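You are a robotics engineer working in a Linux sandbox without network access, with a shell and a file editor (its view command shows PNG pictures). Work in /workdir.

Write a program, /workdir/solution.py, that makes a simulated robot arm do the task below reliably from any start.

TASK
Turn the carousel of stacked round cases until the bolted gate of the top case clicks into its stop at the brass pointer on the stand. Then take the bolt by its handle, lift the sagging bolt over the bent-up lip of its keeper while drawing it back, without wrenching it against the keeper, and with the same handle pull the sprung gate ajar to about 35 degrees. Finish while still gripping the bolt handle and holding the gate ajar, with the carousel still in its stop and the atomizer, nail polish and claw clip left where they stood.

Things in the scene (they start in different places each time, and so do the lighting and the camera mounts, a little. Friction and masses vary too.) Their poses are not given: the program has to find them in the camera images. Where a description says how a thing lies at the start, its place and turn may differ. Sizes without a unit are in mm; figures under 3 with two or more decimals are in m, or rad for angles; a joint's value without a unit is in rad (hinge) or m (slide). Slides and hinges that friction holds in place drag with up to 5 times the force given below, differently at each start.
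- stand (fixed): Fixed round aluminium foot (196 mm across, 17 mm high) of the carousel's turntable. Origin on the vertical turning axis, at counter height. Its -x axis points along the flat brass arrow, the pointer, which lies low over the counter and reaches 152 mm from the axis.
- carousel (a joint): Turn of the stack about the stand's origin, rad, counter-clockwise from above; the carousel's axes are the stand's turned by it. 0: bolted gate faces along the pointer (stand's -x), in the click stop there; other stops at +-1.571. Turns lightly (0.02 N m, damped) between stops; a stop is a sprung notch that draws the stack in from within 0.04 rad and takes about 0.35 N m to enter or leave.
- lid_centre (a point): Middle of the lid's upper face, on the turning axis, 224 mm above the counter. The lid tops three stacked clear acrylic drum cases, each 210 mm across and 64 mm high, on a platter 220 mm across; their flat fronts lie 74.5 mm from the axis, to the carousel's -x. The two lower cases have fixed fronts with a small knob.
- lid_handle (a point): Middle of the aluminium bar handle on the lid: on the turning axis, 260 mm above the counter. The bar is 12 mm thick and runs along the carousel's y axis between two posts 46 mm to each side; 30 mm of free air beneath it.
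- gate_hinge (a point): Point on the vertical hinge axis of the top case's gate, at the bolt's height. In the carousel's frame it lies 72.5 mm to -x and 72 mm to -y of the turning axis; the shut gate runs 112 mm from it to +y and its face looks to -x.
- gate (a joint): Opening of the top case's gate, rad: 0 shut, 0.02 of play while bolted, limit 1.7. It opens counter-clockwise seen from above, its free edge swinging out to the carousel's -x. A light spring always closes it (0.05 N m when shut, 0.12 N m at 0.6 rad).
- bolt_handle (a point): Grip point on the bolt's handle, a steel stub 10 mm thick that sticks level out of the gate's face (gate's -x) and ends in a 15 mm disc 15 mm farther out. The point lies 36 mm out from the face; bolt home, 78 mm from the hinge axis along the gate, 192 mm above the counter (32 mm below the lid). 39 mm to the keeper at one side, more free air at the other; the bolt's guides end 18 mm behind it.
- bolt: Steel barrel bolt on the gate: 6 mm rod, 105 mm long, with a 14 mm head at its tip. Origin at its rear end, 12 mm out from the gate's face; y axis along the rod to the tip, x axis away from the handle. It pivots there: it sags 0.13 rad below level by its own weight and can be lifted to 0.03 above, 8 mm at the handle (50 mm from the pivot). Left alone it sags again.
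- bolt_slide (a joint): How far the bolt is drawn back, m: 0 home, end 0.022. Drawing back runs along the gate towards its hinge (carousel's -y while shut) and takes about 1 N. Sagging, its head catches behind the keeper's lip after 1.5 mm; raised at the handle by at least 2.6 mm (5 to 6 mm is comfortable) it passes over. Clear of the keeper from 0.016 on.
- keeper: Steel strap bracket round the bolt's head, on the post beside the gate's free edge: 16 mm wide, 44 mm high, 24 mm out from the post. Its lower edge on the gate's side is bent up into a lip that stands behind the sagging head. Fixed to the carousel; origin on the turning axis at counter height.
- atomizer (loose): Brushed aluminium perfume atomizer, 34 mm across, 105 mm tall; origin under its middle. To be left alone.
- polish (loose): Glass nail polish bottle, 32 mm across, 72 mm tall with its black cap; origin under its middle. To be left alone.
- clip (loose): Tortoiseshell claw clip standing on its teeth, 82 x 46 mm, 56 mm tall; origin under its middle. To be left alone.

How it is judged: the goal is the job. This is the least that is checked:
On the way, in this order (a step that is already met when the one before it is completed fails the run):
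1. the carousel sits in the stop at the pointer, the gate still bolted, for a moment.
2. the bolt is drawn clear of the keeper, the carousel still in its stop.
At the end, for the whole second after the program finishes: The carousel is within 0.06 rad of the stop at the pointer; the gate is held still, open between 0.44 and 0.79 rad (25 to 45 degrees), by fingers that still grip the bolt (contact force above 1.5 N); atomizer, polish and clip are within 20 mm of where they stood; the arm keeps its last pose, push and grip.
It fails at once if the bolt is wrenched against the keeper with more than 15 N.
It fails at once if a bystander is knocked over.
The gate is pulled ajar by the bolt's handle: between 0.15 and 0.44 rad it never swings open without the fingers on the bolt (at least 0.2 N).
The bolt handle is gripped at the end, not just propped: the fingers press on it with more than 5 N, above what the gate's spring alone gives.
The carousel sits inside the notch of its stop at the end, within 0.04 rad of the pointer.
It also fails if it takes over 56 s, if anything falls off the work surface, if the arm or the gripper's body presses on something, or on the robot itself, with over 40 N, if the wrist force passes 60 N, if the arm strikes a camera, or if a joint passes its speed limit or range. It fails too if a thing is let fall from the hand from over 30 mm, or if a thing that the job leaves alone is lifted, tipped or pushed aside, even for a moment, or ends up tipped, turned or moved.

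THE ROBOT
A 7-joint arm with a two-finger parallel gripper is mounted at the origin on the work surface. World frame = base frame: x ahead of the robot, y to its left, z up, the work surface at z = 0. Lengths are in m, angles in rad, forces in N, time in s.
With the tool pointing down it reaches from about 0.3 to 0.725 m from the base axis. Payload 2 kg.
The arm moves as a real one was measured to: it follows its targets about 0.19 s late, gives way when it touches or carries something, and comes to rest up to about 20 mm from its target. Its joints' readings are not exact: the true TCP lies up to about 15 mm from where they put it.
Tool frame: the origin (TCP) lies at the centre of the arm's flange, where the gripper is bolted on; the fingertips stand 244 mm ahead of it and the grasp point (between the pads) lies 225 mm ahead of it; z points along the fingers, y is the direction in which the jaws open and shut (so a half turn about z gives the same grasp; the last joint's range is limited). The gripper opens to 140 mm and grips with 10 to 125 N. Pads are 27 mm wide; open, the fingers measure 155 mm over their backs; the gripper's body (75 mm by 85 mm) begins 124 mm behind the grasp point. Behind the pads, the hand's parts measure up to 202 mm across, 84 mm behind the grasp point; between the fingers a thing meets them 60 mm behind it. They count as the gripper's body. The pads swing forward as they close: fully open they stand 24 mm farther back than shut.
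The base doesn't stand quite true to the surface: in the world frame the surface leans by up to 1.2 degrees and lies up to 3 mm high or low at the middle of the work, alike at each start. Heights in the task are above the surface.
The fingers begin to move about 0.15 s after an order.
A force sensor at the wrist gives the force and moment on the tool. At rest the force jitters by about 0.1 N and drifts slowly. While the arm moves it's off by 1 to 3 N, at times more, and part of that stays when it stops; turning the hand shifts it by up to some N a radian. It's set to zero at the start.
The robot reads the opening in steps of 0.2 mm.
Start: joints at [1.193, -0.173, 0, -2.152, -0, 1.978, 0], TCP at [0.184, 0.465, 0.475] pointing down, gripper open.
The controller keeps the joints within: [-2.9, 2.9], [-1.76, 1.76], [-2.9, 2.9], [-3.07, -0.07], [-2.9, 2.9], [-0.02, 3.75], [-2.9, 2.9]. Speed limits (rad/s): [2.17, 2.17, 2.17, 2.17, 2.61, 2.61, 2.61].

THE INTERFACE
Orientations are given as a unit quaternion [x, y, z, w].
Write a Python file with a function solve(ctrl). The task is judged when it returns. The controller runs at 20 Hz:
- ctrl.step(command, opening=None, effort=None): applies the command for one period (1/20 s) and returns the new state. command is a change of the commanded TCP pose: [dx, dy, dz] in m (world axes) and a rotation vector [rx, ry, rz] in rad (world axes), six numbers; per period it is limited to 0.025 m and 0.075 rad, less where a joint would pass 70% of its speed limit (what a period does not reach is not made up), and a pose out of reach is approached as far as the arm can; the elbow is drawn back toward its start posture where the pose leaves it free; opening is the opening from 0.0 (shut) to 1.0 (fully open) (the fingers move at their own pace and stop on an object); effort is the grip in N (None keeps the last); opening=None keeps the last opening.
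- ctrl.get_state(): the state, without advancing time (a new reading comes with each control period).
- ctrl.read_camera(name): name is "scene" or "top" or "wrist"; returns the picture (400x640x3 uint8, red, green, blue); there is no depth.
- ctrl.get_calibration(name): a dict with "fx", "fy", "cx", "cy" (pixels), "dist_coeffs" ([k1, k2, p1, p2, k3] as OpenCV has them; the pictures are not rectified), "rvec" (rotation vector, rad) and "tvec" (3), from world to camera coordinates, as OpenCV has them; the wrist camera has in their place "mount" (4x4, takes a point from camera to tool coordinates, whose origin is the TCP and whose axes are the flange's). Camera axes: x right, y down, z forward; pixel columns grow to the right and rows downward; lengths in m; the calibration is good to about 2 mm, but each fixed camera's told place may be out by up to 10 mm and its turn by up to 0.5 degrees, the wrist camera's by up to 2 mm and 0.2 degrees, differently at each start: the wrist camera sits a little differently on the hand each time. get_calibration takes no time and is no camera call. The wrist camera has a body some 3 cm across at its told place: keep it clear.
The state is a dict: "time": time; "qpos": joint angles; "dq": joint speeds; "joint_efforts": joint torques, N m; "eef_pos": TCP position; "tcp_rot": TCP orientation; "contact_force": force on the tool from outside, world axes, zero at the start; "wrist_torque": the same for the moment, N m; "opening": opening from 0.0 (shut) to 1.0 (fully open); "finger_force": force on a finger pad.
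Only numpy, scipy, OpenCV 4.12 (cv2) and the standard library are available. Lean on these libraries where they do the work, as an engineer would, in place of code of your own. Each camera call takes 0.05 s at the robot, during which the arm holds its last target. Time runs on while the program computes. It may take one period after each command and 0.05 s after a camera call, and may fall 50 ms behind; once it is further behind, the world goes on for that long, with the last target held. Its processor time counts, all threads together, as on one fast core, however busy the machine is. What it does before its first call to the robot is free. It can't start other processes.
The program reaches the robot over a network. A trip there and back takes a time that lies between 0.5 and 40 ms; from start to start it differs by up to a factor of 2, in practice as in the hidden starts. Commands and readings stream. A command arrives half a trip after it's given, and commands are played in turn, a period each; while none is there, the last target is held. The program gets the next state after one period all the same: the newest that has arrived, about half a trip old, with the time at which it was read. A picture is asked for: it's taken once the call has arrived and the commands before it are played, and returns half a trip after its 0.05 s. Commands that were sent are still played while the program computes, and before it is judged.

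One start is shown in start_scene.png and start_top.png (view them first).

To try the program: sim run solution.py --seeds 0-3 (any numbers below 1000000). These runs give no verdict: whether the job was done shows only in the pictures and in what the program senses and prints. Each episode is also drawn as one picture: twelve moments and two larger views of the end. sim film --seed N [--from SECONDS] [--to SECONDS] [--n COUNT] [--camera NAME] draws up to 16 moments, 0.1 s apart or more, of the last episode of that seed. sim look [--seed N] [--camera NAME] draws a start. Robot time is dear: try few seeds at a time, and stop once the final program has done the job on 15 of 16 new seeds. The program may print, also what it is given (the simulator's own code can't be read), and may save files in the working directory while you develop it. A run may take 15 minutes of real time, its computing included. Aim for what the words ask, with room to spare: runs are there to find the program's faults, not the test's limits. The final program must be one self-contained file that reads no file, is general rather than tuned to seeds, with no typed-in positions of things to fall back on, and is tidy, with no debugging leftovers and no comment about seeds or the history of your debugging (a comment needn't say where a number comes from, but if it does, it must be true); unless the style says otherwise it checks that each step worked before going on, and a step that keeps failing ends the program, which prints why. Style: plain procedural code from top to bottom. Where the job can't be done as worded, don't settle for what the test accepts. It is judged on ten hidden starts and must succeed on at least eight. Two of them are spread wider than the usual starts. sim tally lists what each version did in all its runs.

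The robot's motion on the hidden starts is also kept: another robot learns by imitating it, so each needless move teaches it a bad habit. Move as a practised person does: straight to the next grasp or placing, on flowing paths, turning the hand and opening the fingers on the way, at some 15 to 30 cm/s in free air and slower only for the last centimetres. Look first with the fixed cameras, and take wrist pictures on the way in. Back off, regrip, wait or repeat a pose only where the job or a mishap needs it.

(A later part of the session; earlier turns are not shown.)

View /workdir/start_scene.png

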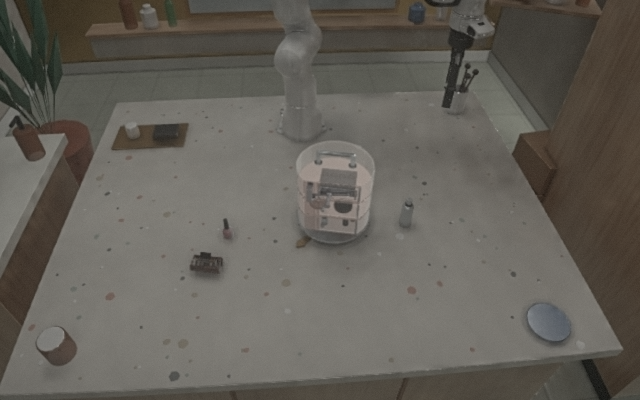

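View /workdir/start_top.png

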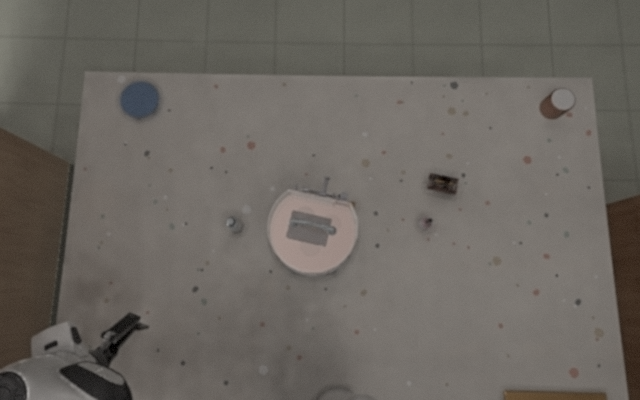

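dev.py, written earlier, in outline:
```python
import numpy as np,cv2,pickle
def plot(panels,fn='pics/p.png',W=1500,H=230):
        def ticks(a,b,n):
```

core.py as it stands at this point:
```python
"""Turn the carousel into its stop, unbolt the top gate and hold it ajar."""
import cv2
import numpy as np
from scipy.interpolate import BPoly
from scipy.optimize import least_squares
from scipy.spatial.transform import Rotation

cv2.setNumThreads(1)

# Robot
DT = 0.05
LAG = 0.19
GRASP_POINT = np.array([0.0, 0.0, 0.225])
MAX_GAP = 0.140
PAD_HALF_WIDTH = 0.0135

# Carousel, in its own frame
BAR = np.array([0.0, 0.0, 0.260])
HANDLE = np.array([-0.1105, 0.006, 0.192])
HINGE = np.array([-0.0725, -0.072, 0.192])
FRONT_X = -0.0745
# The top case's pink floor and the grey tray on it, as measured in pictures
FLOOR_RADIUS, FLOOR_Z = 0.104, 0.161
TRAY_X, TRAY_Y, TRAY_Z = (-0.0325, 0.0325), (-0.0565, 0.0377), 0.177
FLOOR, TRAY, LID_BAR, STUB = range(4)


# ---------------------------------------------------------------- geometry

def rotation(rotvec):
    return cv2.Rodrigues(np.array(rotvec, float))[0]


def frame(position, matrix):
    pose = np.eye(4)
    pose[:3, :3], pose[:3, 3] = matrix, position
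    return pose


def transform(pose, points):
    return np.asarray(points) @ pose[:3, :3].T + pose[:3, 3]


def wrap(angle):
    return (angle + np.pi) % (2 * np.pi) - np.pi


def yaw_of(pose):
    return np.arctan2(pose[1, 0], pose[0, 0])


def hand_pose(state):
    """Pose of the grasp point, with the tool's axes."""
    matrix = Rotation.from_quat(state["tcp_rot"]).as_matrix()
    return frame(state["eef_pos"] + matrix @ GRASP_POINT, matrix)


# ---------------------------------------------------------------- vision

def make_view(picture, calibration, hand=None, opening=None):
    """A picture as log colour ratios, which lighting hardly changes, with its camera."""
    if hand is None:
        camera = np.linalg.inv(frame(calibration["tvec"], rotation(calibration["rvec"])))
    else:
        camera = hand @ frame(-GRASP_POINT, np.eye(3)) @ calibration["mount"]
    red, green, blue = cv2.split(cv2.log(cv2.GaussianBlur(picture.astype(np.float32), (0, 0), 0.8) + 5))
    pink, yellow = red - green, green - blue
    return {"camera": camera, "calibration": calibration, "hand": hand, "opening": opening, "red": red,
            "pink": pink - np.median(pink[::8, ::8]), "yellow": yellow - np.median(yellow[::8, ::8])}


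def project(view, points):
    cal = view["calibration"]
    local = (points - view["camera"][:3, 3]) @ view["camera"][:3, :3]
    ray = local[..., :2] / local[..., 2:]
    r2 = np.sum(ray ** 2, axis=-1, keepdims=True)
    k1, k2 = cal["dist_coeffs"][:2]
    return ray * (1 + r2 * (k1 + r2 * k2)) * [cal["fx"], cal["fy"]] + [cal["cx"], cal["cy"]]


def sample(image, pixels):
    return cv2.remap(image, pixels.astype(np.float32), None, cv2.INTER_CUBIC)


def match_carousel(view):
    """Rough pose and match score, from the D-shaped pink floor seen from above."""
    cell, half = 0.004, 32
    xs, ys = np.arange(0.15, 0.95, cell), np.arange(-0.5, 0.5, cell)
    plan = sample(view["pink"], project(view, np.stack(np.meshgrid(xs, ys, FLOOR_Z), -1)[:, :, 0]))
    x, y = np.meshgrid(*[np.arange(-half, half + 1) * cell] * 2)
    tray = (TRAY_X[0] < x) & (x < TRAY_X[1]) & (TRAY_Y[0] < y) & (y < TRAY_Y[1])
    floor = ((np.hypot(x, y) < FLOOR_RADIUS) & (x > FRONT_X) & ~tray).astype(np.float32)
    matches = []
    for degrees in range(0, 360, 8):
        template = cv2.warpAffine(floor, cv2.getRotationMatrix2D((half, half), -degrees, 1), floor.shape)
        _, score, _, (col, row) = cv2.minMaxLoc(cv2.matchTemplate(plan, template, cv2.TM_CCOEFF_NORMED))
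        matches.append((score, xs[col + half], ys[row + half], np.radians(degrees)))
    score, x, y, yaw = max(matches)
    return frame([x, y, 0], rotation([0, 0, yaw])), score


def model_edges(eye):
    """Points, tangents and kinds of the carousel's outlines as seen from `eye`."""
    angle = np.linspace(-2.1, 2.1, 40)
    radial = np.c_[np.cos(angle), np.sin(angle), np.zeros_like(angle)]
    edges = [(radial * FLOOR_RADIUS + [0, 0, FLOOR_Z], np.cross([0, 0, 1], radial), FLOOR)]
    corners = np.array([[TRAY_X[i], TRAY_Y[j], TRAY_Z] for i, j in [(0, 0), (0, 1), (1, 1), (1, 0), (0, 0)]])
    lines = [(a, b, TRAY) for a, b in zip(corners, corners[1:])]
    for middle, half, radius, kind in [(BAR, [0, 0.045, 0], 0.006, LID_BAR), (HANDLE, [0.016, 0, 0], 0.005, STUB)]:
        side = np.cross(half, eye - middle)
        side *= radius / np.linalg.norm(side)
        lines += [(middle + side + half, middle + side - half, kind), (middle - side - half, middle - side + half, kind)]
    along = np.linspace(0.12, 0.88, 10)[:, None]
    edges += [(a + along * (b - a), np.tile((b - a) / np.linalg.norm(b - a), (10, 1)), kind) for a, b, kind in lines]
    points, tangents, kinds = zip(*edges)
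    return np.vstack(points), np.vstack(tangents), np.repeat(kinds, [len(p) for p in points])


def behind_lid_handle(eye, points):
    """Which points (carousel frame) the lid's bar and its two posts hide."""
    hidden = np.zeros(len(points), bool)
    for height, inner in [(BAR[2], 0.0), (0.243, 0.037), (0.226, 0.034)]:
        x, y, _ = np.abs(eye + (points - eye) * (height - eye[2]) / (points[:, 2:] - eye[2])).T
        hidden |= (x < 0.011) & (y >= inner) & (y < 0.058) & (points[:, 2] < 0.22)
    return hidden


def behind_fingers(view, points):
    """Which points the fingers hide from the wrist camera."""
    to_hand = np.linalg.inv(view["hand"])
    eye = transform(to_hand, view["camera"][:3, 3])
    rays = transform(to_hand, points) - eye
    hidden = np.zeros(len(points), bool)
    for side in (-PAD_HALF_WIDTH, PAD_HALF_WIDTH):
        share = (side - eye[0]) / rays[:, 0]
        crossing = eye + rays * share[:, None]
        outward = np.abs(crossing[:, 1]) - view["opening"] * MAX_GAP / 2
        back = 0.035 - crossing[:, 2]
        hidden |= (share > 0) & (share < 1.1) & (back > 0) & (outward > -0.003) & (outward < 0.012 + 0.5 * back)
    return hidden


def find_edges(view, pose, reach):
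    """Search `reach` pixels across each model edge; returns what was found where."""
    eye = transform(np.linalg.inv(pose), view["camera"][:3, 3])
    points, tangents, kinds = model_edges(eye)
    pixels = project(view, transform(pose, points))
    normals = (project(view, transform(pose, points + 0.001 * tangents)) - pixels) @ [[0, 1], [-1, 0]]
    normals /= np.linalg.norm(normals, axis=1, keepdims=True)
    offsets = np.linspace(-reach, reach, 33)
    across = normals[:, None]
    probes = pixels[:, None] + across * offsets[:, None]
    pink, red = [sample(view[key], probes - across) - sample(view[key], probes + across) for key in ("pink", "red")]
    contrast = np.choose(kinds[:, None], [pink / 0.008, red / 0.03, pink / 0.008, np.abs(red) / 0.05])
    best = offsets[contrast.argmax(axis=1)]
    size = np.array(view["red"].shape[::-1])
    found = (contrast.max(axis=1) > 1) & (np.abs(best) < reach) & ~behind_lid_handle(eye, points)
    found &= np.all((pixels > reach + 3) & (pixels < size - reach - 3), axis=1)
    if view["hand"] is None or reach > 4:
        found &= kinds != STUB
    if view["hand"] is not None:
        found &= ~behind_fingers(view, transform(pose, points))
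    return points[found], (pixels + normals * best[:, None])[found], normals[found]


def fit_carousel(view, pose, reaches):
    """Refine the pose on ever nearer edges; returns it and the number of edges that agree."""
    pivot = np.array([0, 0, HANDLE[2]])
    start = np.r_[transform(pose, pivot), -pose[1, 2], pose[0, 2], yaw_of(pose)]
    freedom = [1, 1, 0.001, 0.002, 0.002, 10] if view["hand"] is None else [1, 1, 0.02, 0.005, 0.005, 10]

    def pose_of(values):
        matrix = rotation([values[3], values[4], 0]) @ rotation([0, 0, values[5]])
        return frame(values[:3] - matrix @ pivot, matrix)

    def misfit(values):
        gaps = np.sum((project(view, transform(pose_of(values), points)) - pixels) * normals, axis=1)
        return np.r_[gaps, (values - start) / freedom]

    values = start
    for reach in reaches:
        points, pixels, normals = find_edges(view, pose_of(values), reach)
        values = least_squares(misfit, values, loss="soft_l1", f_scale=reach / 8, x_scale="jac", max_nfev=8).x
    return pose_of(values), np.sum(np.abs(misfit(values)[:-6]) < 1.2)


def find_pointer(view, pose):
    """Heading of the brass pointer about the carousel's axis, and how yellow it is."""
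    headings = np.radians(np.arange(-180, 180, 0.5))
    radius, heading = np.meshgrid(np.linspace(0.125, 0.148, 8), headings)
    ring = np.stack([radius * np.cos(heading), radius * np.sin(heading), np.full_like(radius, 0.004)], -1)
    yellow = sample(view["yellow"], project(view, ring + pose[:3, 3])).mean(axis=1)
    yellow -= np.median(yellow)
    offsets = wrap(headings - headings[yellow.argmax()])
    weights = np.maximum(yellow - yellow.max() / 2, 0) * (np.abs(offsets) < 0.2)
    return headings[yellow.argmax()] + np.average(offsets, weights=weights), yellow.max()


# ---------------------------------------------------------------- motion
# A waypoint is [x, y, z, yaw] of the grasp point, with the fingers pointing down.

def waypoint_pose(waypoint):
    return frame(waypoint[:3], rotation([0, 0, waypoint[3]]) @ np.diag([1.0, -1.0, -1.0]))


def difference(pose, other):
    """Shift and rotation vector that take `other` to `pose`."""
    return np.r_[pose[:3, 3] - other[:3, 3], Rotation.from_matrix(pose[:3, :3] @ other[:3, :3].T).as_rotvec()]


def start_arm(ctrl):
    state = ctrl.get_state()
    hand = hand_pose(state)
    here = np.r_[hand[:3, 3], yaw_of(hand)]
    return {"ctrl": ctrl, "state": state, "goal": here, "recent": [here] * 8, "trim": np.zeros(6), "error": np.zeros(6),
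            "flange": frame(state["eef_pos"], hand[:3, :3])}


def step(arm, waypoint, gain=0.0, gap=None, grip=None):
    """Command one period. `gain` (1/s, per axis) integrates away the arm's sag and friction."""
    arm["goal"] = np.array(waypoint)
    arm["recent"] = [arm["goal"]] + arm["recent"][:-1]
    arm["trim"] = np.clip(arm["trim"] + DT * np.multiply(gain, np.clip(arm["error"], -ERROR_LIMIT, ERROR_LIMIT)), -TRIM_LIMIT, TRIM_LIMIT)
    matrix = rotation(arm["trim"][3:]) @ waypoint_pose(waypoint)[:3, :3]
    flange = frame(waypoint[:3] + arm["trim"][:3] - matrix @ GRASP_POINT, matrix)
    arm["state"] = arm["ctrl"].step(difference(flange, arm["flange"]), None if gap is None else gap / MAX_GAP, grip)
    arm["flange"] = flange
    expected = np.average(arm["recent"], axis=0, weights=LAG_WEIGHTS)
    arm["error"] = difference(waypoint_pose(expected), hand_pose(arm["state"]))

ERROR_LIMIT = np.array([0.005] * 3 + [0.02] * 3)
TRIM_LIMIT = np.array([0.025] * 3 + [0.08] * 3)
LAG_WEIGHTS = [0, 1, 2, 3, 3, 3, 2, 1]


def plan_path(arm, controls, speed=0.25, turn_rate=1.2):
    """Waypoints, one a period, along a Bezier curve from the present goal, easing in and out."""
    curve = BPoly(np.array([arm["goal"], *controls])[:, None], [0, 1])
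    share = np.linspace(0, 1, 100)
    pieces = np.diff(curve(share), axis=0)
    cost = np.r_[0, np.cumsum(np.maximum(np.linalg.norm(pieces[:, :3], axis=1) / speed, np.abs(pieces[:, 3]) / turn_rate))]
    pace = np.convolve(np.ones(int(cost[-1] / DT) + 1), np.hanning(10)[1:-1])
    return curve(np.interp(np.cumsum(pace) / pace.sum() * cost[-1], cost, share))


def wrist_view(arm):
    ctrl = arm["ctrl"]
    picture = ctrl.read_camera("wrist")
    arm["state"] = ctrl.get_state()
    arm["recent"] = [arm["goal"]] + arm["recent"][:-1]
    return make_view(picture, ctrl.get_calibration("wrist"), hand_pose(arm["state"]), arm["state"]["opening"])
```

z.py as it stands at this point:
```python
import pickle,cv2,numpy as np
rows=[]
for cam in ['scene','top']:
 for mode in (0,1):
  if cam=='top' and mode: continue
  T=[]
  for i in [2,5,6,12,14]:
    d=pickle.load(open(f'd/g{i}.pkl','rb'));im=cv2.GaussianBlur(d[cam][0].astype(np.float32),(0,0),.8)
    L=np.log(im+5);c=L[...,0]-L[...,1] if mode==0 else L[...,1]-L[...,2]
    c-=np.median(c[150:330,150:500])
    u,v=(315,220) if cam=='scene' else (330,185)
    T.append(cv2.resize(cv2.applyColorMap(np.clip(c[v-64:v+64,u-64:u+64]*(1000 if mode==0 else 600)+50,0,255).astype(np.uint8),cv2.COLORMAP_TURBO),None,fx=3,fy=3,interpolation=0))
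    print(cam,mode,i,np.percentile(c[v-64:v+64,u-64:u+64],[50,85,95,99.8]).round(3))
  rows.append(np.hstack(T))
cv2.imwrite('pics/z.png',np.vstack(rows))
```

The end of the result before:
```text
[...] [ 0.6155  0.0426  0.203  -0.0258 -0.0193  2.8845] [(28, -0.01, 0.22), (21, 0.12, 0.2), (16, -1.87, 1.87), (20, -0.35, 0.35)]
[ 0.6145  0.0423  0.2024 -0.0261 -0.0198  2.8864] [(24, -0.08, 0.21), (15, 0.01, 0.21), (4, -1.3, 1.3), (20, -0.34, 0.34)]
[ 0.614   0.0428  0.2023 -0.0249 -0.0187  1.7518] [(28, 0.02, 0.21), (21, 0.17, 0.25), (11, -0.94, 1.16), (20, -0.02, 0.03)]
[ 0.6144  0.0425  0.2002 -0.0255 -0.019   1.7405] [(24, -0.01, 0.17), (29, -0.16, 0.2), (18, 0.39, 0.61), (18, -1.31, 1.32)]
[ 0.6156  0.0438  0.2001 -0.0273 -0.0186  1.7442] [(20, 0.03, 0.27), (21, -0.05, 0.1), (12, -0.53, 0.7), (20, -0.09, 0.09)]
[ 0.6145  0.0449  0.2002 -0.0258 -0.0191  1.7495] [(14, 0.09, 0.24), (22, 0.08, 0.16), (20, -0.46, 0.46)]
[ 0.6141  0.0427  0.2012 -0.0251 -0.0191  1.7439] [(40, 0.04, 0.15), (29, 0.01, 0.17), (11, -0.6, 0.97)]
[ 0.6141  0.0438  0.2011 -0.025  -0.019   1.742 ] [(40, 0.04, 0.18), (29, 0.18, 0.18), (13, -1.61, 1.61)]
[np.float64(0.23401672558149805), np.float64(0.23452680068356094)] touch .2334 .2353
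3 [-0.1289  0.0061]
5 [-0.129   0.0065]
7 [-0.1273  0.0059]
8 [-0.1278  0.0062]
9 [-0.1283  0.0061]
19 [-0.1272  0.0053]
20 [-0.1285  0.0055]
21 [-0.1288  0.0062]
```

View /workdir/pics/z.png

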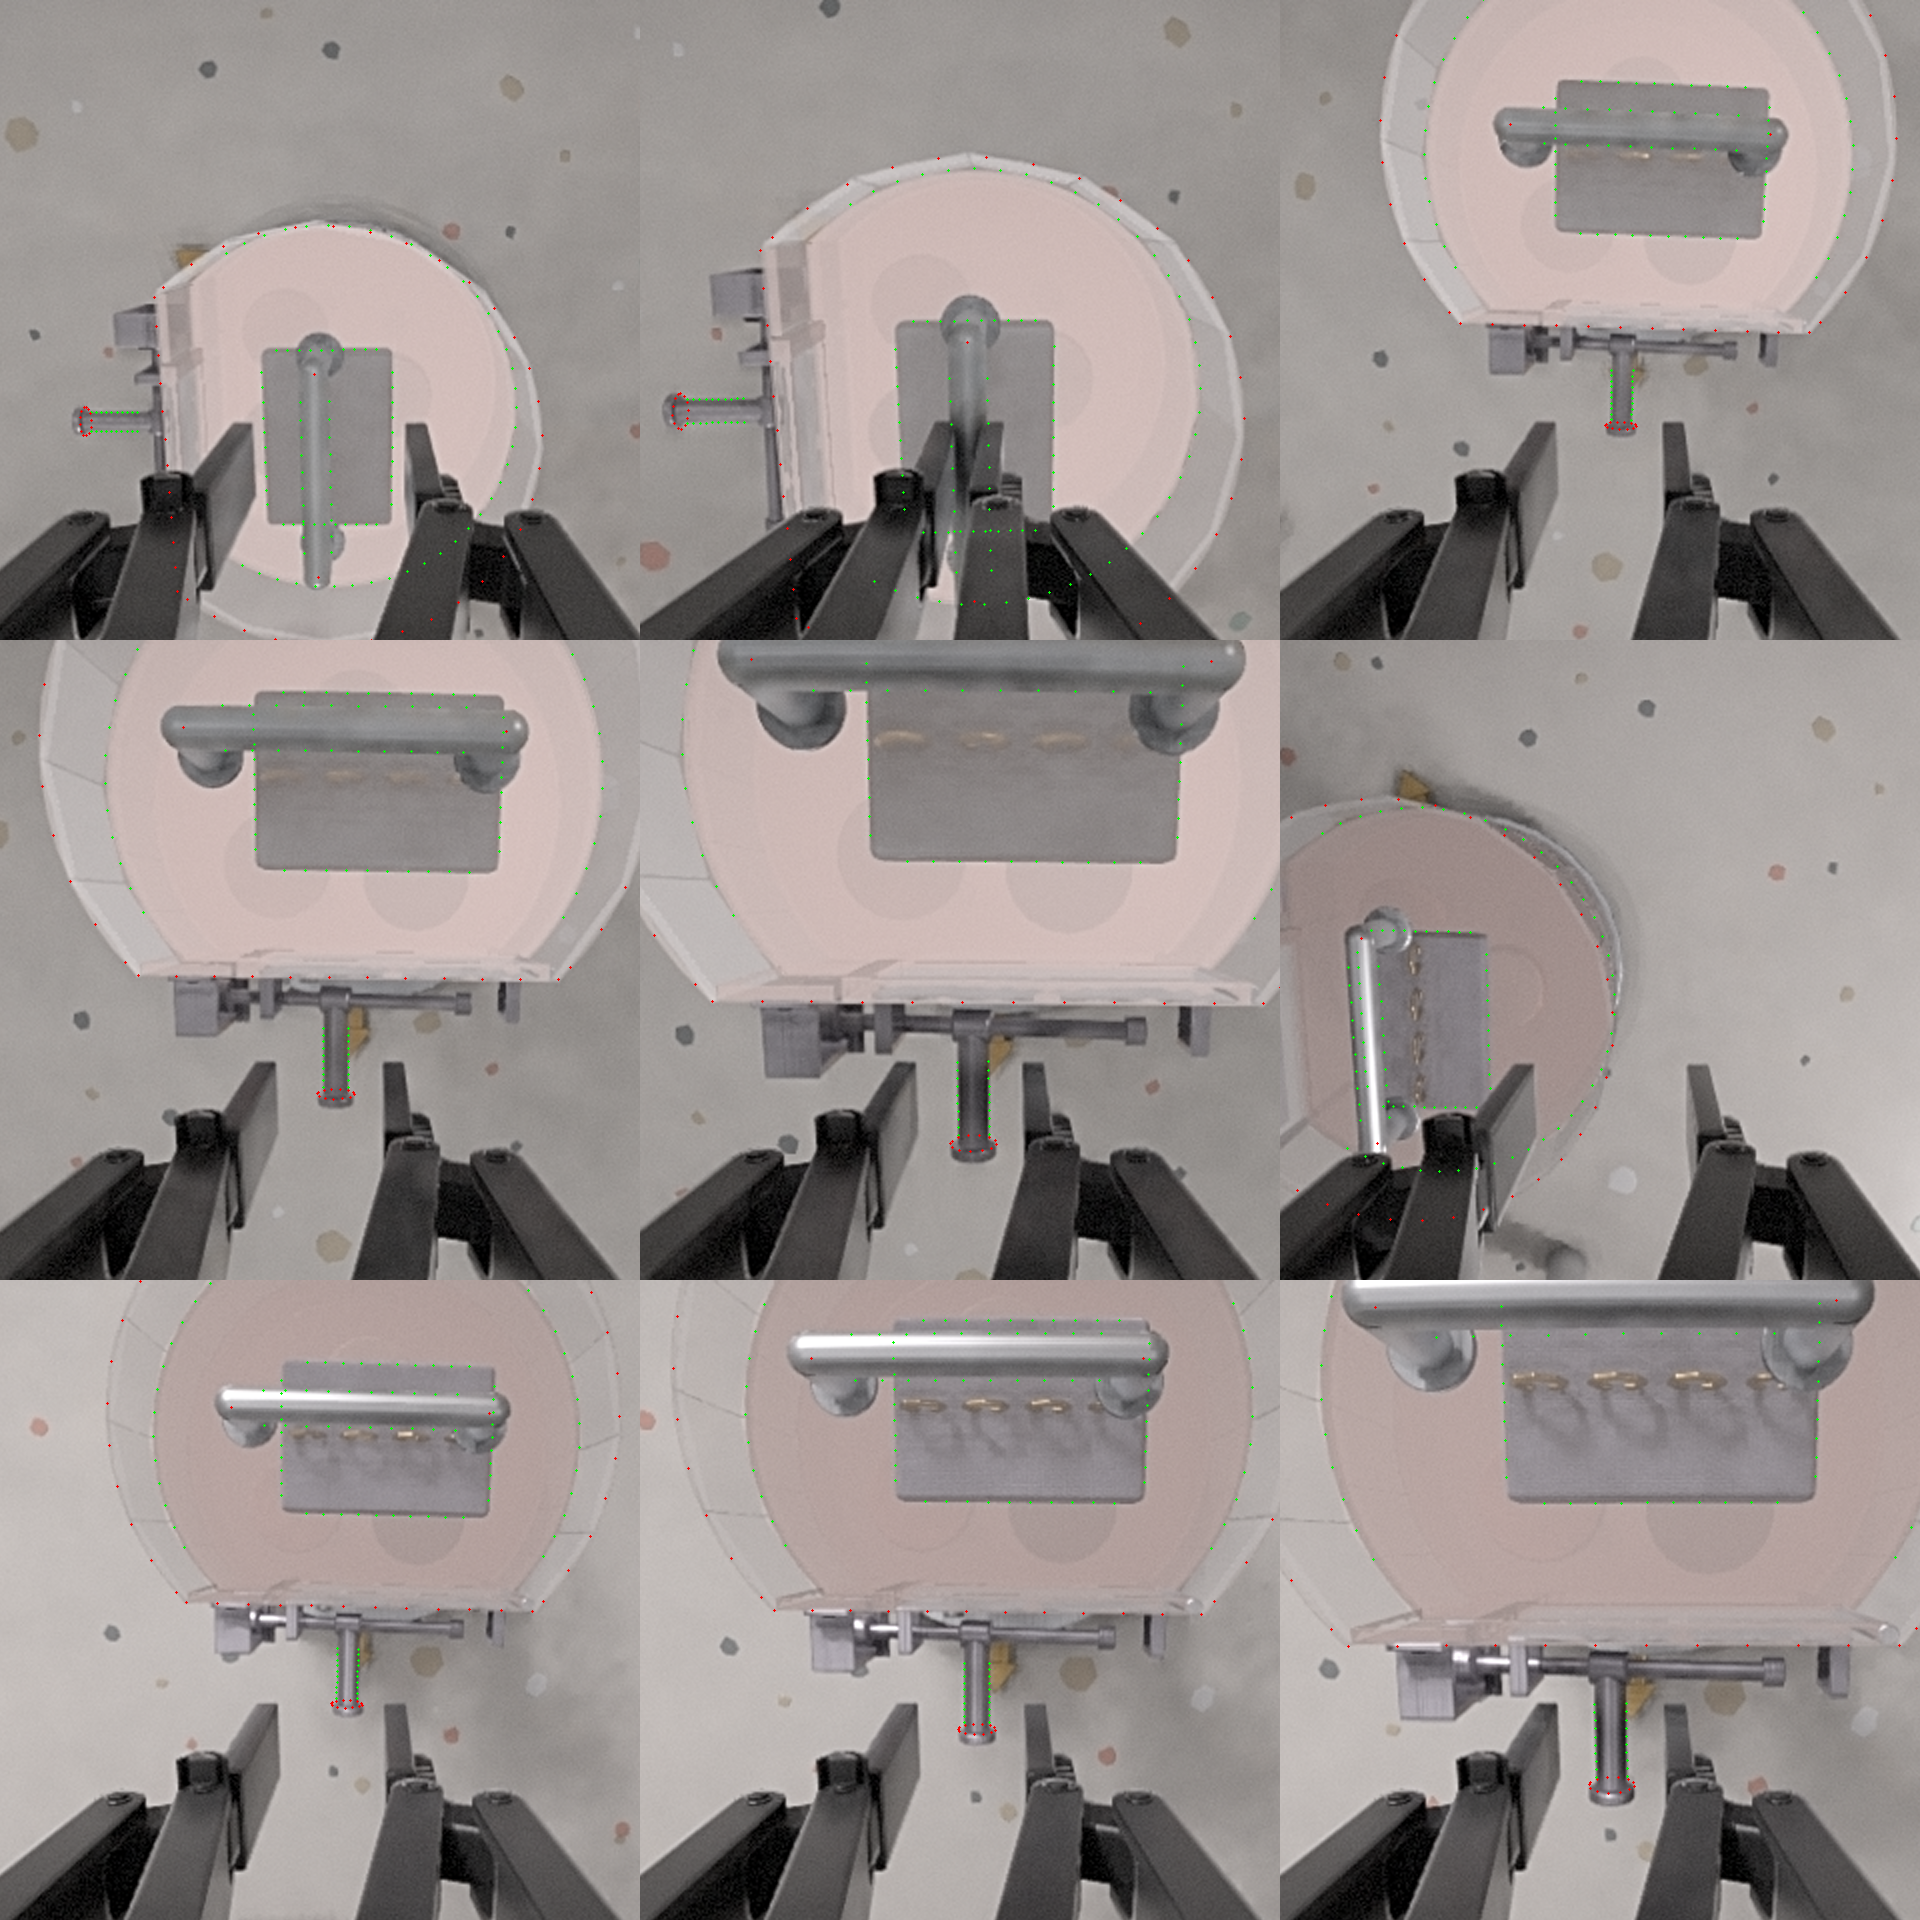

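```bash
cd /workdir; python3 - <<'E'
s=open('core.py').read()
s=s.replace("0.104, 0.161","0.105, 0.165").replace("(-0.0325, 0.0325), (-0.0565, 0.0377), 0.177","(-0.035, 0.035), (-0.060, 0.040), 0.174")
s=s.replace("from scipy.interpolate import BPoly\n","").replace("LAG = 0.19\n","")
s=s.replace("PAD_HALF_WIDTH = 0.0135\n","""PAD_HALF_WIDTH = 0.0135
SMOOTHING = np.hanning(9)[1:-1]
LAG_WEIGHTS = [0, 1, 2, 3, 3, 3, 2, 1]
ERROR_LIMIT = np.array([0.005] * 3 + [0.02] * 3)
TRIM_LIMIT = np.array([0.025] * 3 + [0.08] * 3)
PICTURE_AGE = 0.05
""")
s=s[:s.index("def start_arm")]+'''def start_arm(ctrl):
    state = ctrl.get_state()
    hand = hand_pose(state)
    here = np.r_[hand[:3, 3], yaw_of(hand)]
    return {"ctrl": ctrl, "state": state, "hand": hand, "flange": frame(state["eef_pos"], hand[:3, :3]),
            "goal": here, "goals": [here] * len(SMOOTHING), "sent": [here] * len(LAG_WEIGHTS),
            "error": np.zeros(6), "trim": np.zeros(6), "gain": np.zeros((6, 6)), "gap": MAX_GAP, "grip": None}


def step(arm, goal=None):
    if goal is not None:
        arm["goal"] = np.array(goal)
    arm["goals"] = [arm["goal"]] + arm["goals"][:-1]
    arm["sent"] = [np.average(arm["goals"], axis=0, weights=SMOOTHING)] + arm["sent"][:-1]
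    wanted = waypoint_pose(arm["sent"][0])
    matrix = rotation(arm["trim"][3:]) @ wanted[:3, :3]
    flange = frame(wanted[:3, 3] + arm["trim"][:3] - matrix @ GRASP_POINT, matrix)
    state = arm["ctrl"].step(difference(flange, arm["flange"]), arm["gap"] / MAX_GAP, arm["grip"])
    hand = hand_pose(state)
    expected = waypoint_pose(np.average(arm["sent"], axis=0, weights=LAG_WEIGHTS))
    error = np.clip(difference(expected, hand), -ERROR_LIMIT, ERROR_LIMIT)
    trim = arm["trim"] + arm["gain"] @ (DT * error + 0.2 * (error - arm["error"]))
    arm.update(state=state, hand=hand, flange=flange, error=error, trim=np.clip(trim, -TRIM_LIMIT, TRIM_LIMIT))


def line_to(arm, target, speed, turn_rate=1.2):
    way = target - arm["goal"]
    periods = int(max(np.linalg.norm(way[:3]) / speed, abs(way[3]) / turn_rate) / DT) + 1
    return np.linspace(arm["goal"], target, periods + 1)[1:]


def move(arm, target, speed):
    for goal in line_to(arm, target, speed):
        step(arm, goal)


def settle(arm, tolerance, periods=40):
    for _ in range(periods):
        before = arm["hand"][:3, 3]
        step(arm)
        now = arm["hand"][:3, 3]
        if np.all(np.abs(now - arm["goal"][:3]) < tolerance) and np.linalg.norm(now - before) < 0.015 * DT:
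            return True
    return False


def close_fingers(arm, thickness, grip):
    arm["grip"] = grip
    for arm["gap"] in np.r_[np.arange(arm["gap"], thickness + 0.008, -0.01)[1:], np.arange(thickness + 0.008, thickness - 0.004, -0.002)]:
        step(arm)
    arm["gap"], arm["gain"] = 0.0, np.zeros((6, 6))
    for _ in range(20):
        step(arm)
        if arm["state"]["finger_force"] > 0.7 * grip:
            break
    print('grip', arm['state']['time'], arm['state']['opening']*140, arm['state']['finger_force'])


def look(arm, pose, reaches):
    ctrl, before = arm["ctrl"], arm["state"]
    picture = ctrl.read_camera("wrist")
    after = ctrl.get_state()
    elapsed = max(after["time"] - before["time"], DT)
    for _ in range(round(elapsed / DT)):
        arm["sent"] = arm["sent"][:1] + arm["sent"][:-1]
    moved = difference(hand_pose(after), arm["hand"]) * (1 - PICTURE_AGE / elapsed)
    hand = frame(arm["hand"][:3, 3] + moved[:3], rotation(moved[3:]) @ arm["hand"][:3, :3])
    pose, n = fit_carousel(make_view(picture, ctrl.get_calibration("wrist"), hand, after["opening"]), pose, reaches)
    print('look', round(after['time'],2), round(elapsed,3), transform(pose,[0,0,.192]).round(4), pose[:2,2].round(3), round(yaw_of(pose),3), n, transform(np.linalg.inv(pose), hand[:3,3]).round(4), round(wrap(yaw_of(hand)-yaw_of(pose)-np.pi),3))
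    return pose


def waypoint_at(arm, pose, point, turn):
    yaw = arm["goal"][3]
    return np.r_[transform(pose, point), yaw + wrap(yaw_of(pose) + turn - yaw)]

FREE = np.diag([3.0, 3, 3, 1, 1, 3])
UP = np.array([0, 0, 1.0])

def solve(ctrl):
    top = make_view(ctrl.read_camera("top"), ctrl.get_calibration("top"))
    scene = make_view(ctrl.read_camera("scene"), ctrl.get_calibration("scene"))
    pose, score = match_carousel(top)
    pose, n = fit_carousel(top, pose, [6, 3, 2])
    seen, m = fit_carousel(scene, pose, [10, 6, 3, 2])
    pointer, yellow = find_pointer(scene, seen)
    print(score, n, m, yellow, pose[:2,3], yaw_of(pose), yaw_of(seen), wrap(pointer+np.pi))

    arm = start_arm(ctrl)
    arm["gap"] = 0.055
    move(arm, waypoint_at(arm, pose, BAR + 0.085 * UP, -np.pi / 2), 0.28)
    move(arm, waypoint_at(arm, pose, BAR + 0.055 * UP, -np.pi / 2), 0.1)
    pose = look(arm, pose, [24, 12, 6, 3])
    arm["gain"] = FREE
    move(arm, waypoint_at(arm, pose, BAR + 0.002 * UP, -np.pi / 2), 0.1)
    pose = look(arm, pose, [12, 6, 3])
    move(arm, waypoint_at(arm, pose, BAR + 0.002 * UP, -np.pi / 2), 0.05)
    print(settle(arm, [0.002, 0.002, 0.004]))
    close_fingers(arm, 0.012, 50)

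    start_yaw = yaw_of(arm["hand"])
    turn = wrap(pointer + np.pi - yaw_of(pose))
    sense = np.sign(turn)
    notch, rate, torques, bump = start_yaw + turn, 0.0, [], None
    for _ in range(160):
        left = sense * wrap(notch - yaw_of(arm["hand"]))
        lead = sense * wrap(notch - arm["goal"][3])
        torques.append(-sense * arm["state"]["wrist_torque"][2])
        if bump is None:
            rate = np.clip(0.35 + 5 * (lead - 0.22), 0.35, 1.0)
            if left < 0.3 and torques[-1] - min(torques[-5:]) > 0.25:
                bump, notch = len(torques), yaw_of(arm["hand"]) + sense * 0.115
                print('bump', arm['state']['time'], left)
        else:
            rate = 0.35 if lead > 0.005 else 0.06
            if left < 0.04 and torques[-1] - min(torques[bump:]) > 0.08:
                print('wall', arm['state']['time'], left, lead)
                break
        step(arm, arm["goal"] + [0, 0, 0, sense * rate * DT])
    pose = pose @ frame([0, 0, 0], rotation(UP * wrap(yaw_of(arm["hand"]) - start_yaw)))
    arm["gap"] = 0.032
    for _ in range(4):
        step(arm)
    move(arm, arm["goal"] + [0, 0, 0.052, 0], 0.15)
    move(arm, waypoint_at(arm, pose, HANDLE + 0.1 * UP, np.pi), 0.2)
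    GRIP = HANDLE + [0.0025, 0, 0]
    arm["gain"] = FREE
    move(arm, waypoint_at(arm, pose, GRIP + 0.045 * UP, np.pi), 0.13)
    pose = look(arm, pose, [12, 6, 3])
    move(arm, waypoint_at(arm, pose, GRIP + 0.005 * UP, np.pi), 0.08)
    pose = look(arm, pose, [6, 3])
    move(arm, waypoint_at(arm, pose, GRIP, np.pi), 0.05)
    print(settle(arm, [0.0012, 0.0012, 0.003]))
    close_fingers(arm, 0.010, 25)
    pose = look(arm, pose, [6, 3])

    held = transform(np.linalg.inv(pose), arm["hand"][:3, 3])
    hinge = HINGE + [0, held[1] - HANDLE[1], 0]
    held_yaw = arm["goal"][3] + wrap(yaw_of(arm["hand"]) - arm["goal"][3])

    def bolt_waypoint(lift, slide, gate):
        point = hinge + rotation(UP * gate) @ (held - hinge + [0, -slide, lift])
        return np.r_[transform(pose, point), held_yaw + gate]

    def report(tag):
        print(tag, round(arm['state']['time'],2), ((transform(np.linalg.inv(pose), arm["hand"][:3, 3]) - held)*1e3).round(1))

    arm["gain"] = np.zeros((6, 6))
    arm["gain"][:3, :3] = pose[:3, :3] @ np.diag([0, 3, 4]) @ pose[:3, :3].T
    move(arm, bolt_waypoint(0.0058, 0, 0), 0.03)
    for _ in range(40):
        step(arm)
        if arm["goal"][2] - arm["hand"][2, 3] < 0.002:
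            break
    report('lifted')
    move(arm, bolt_waypoint(0.0058, 0.020, 0), 0.025)
    for _ in range(40):
        step(arm)
        if held[1] - transform(np.linalg.inv(pose), arm["hand"][:3, 3])[1] > 0.0185:
            break
    report('drawn')
    look(arm, pose, [6, 3])
    arm["gain"] = np.diag([2.0, 2, 2, 0, 0, 0])
    for gate in np.linspace(0, 0.61, 30):
        step(arm, bolt_waypoint(0.005, 0.020, gate))
    for _ in range(10):
        step(arm)
    look(arm, pose, [6, 3])
'''
open('solution.py','w').write(s)
E
cat >> rec.py <<'E'
def AFTER(c):
    for _ in range(20):c.step(np.zeros(6))
    c.read_camera('wrist')
E
cat > go.sh <<'E'
cat solution.py rec.py > run.py
for s in "$@"; do sim run run.py --seeds $s | grep -v '^1 run'; mv d/last.pkl d/r$s.pkl; done
E
cat > pl.py <<'E'
from dev import *
import sys,solution as c
from solution import *
d=pickle.load(open(f'd/r{sys.argv[1]}.pkl','rb'));t0=float(sys.argv[2]) if len(sys.argv)>2 else 0;t1=float(sys.argv[3]) if len(sys.argv)>3 else 99
for a,b in zip(d['log'],d['log'][1:]):
    for k in('err','trim','goal'):b.setdefault(k,a[k])
L=[l for l in d['log'] if t0<l['time']<t1];t=[l['time'] for l in L];H=[hand_pose(l) for l in L]
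R=[rotation([0,0,yaw_of(h)+np.pi]) for h in H]
plot([('F (gate frame)',t,[l['contact_force']@r for l,r in zip(L,R)]),('Tz, finger/100, opening',t,[(l['wrist_torque'][2],l['finger_force']/100,l['opening']) for l in L]),
('F from moments',t,[np.cross(l['wrist_torque'],[0,0,-1])@r/.225 for l,r in zip(L,R)]),
('err mm',t,[l['err'][:3]@r*1e3 for l,r in zip(L,R)]),('trim mm',t,[l['trim'][:3]@r*1e3 for l,r in zip(L,R)]),('err mrad',t,[l['err'][3:]@r*1e3 for l,r in zip(L,R)]),('speed',t[1:],np.linalg.norm(np.diff([h[:3,3] for h in H],axis=0),axis=1)/np.maximum(np.diff(t),.01))],H=190)
I=[p[1][:300,120:480] for p in d['pics'][-4:]];cv2.imwrite('pics/z.png',cv2.resize(np.vstack([np.hstack(I[:2]),np.hstack(I[2:])]),None,fx=2,fy=2,interpolation=2)[...,::-1])
E
sh go.sh 3 6; python3 pl.py 6
```

View /workdir/pics/p.png

View /workdir/pics/z.png

```text
seed 3: ran (16.71 s, 0.07 s of it while the program computed)
  peaks (forces smoothed over 0.04 s; joint_speed as a share of its limit): {'wrist_N': 6.72, 'joint_speed': 0.4}
  printed:
    0.9233381152153015 65 68 0.16498573 [0.46475655 0.11882502] 3.0335214564519735 3.0187123579839223 2.4140508752198215
    look 2.23 0.058 [0.4716 0.1162 0.2016] [-0.017  0.002] 3.016 91 [ 0.0151 -0.0097  0.3264] 1.562
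    look 2.75 0.067 [0.4718 0.1161 0.2009] [-0.024  0.006] 3.016 88 [ 0.0032 -0.0029  0.2976] 1.578
    True
    grip 3.9 9.119999999999997 50.906195640563965
    bump 5.2 0.09066802163979393
    wall 5.55 -0.004696322845389567 -0.09424242422345674
    look 7.86 0.058 [0.47   0.1173 0.1999] [-0.017  0.017] 2.403 76 [-0.1117  0.0106  0.2784] 0.031
    look 8.47 0.058 [0.4696 0.1187 0.1992] [-0.017  0.023] 2.405 63 [-0.111   0.0093  0.2219] -0.011
    True
    grip 9.5667 8.892000000000001 21.29773646593094
    look 9.62 0.058 [0.4692 0.1195 0.1993] [-0.015  0.023] 2.401 39 [-0.1085  0.0048  0.1906] -0.002
    lifted 11.03 [-0.4  0.2  4. ]
    drawn 12.22 [ -1.1 -18.6   7.8]
    look 12.29 0.067 [0.4692 0.1198 0.2   ] [-0.022  0.023] 2.407 49 [-0.1098 -0.0132  0.1971] 0.01
    look 14.35 0.058 [0.47   0.1192 0.198 ] [-0.016  0.025] 2.406 33 [-0.133  -0.0457  0.1973] 0.582
seed 3 drawn, picture: /workdir/pics/film_21_3.png
seed 6: ran (18.61 s, 0.06 s of it while the program computed)
  peaks (forces smoothed over 0.04 s; joint_speed as a share of its limit): {'wrist_N': 6.65, 'joint_speed': 0.4}
  printed:
    0.894888699054718 72 59 0.15554969 [0.60533519 0.05000336] 2.8840928238020256 2.8832590516623164 1.7021736540246373
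    look 2.74 0.067 [0.6149 0.041  0.2029] [-0.029  0.021] 2.882 91 [ 0.0192 -0.0046  0.3255] 1.55
    look 3.26 0.067 [0.6144 0.0417 0.203 ] [-0.032  0.027] 2.882 83 [ 0.0078 -0.0034  0.2979] 1.566
    True
    grip 4.7583 9.119999999999997 50.8068323135376
    bump 6.6083 0.08568007179348003
    wall 6.9583 -0.004563269524922475 -0.0800060717277784
    look 9.28 0.067 [0.615  0.0427 0.1992] [-0.013  0.025] 1.685 81 [-0.1119  0.0114  0.2855] 0.018
    look 9.94 0.067 [0.6147 0.0444 0.1994] [-0.011  0.026] 1.687 66 [-0.11    0.0088  0.2242] -0.014
    True
    grip 11.1417 8.892000000000001 21.327777206897736
    look 11.21 0.067 [0.6145 0.0455 0.2005] [-0.011  0.037] 1.69 39 [-0.1085  0.0059  0.1901] -0.008
    lifted 12.96 [-0.5 -0.1  3.8]
    drawn 14.11 [ -1.  -19.2   7.6]
    look 14.18 0.067 [0.6147 0.0457 0.2006] [-0.016  0.043] 1.688 39 [-0.1097 -0.0136  0.1967] 0.013
    look 16.24 0.067 [0.6148 0.0447 0.1993] [-0.01   0.035] 1.694 30 [-0.1341 -0.0441  0.1967] 0.591
seed 6 drawn, picture: /workdir/pics/film_22_6.png
```

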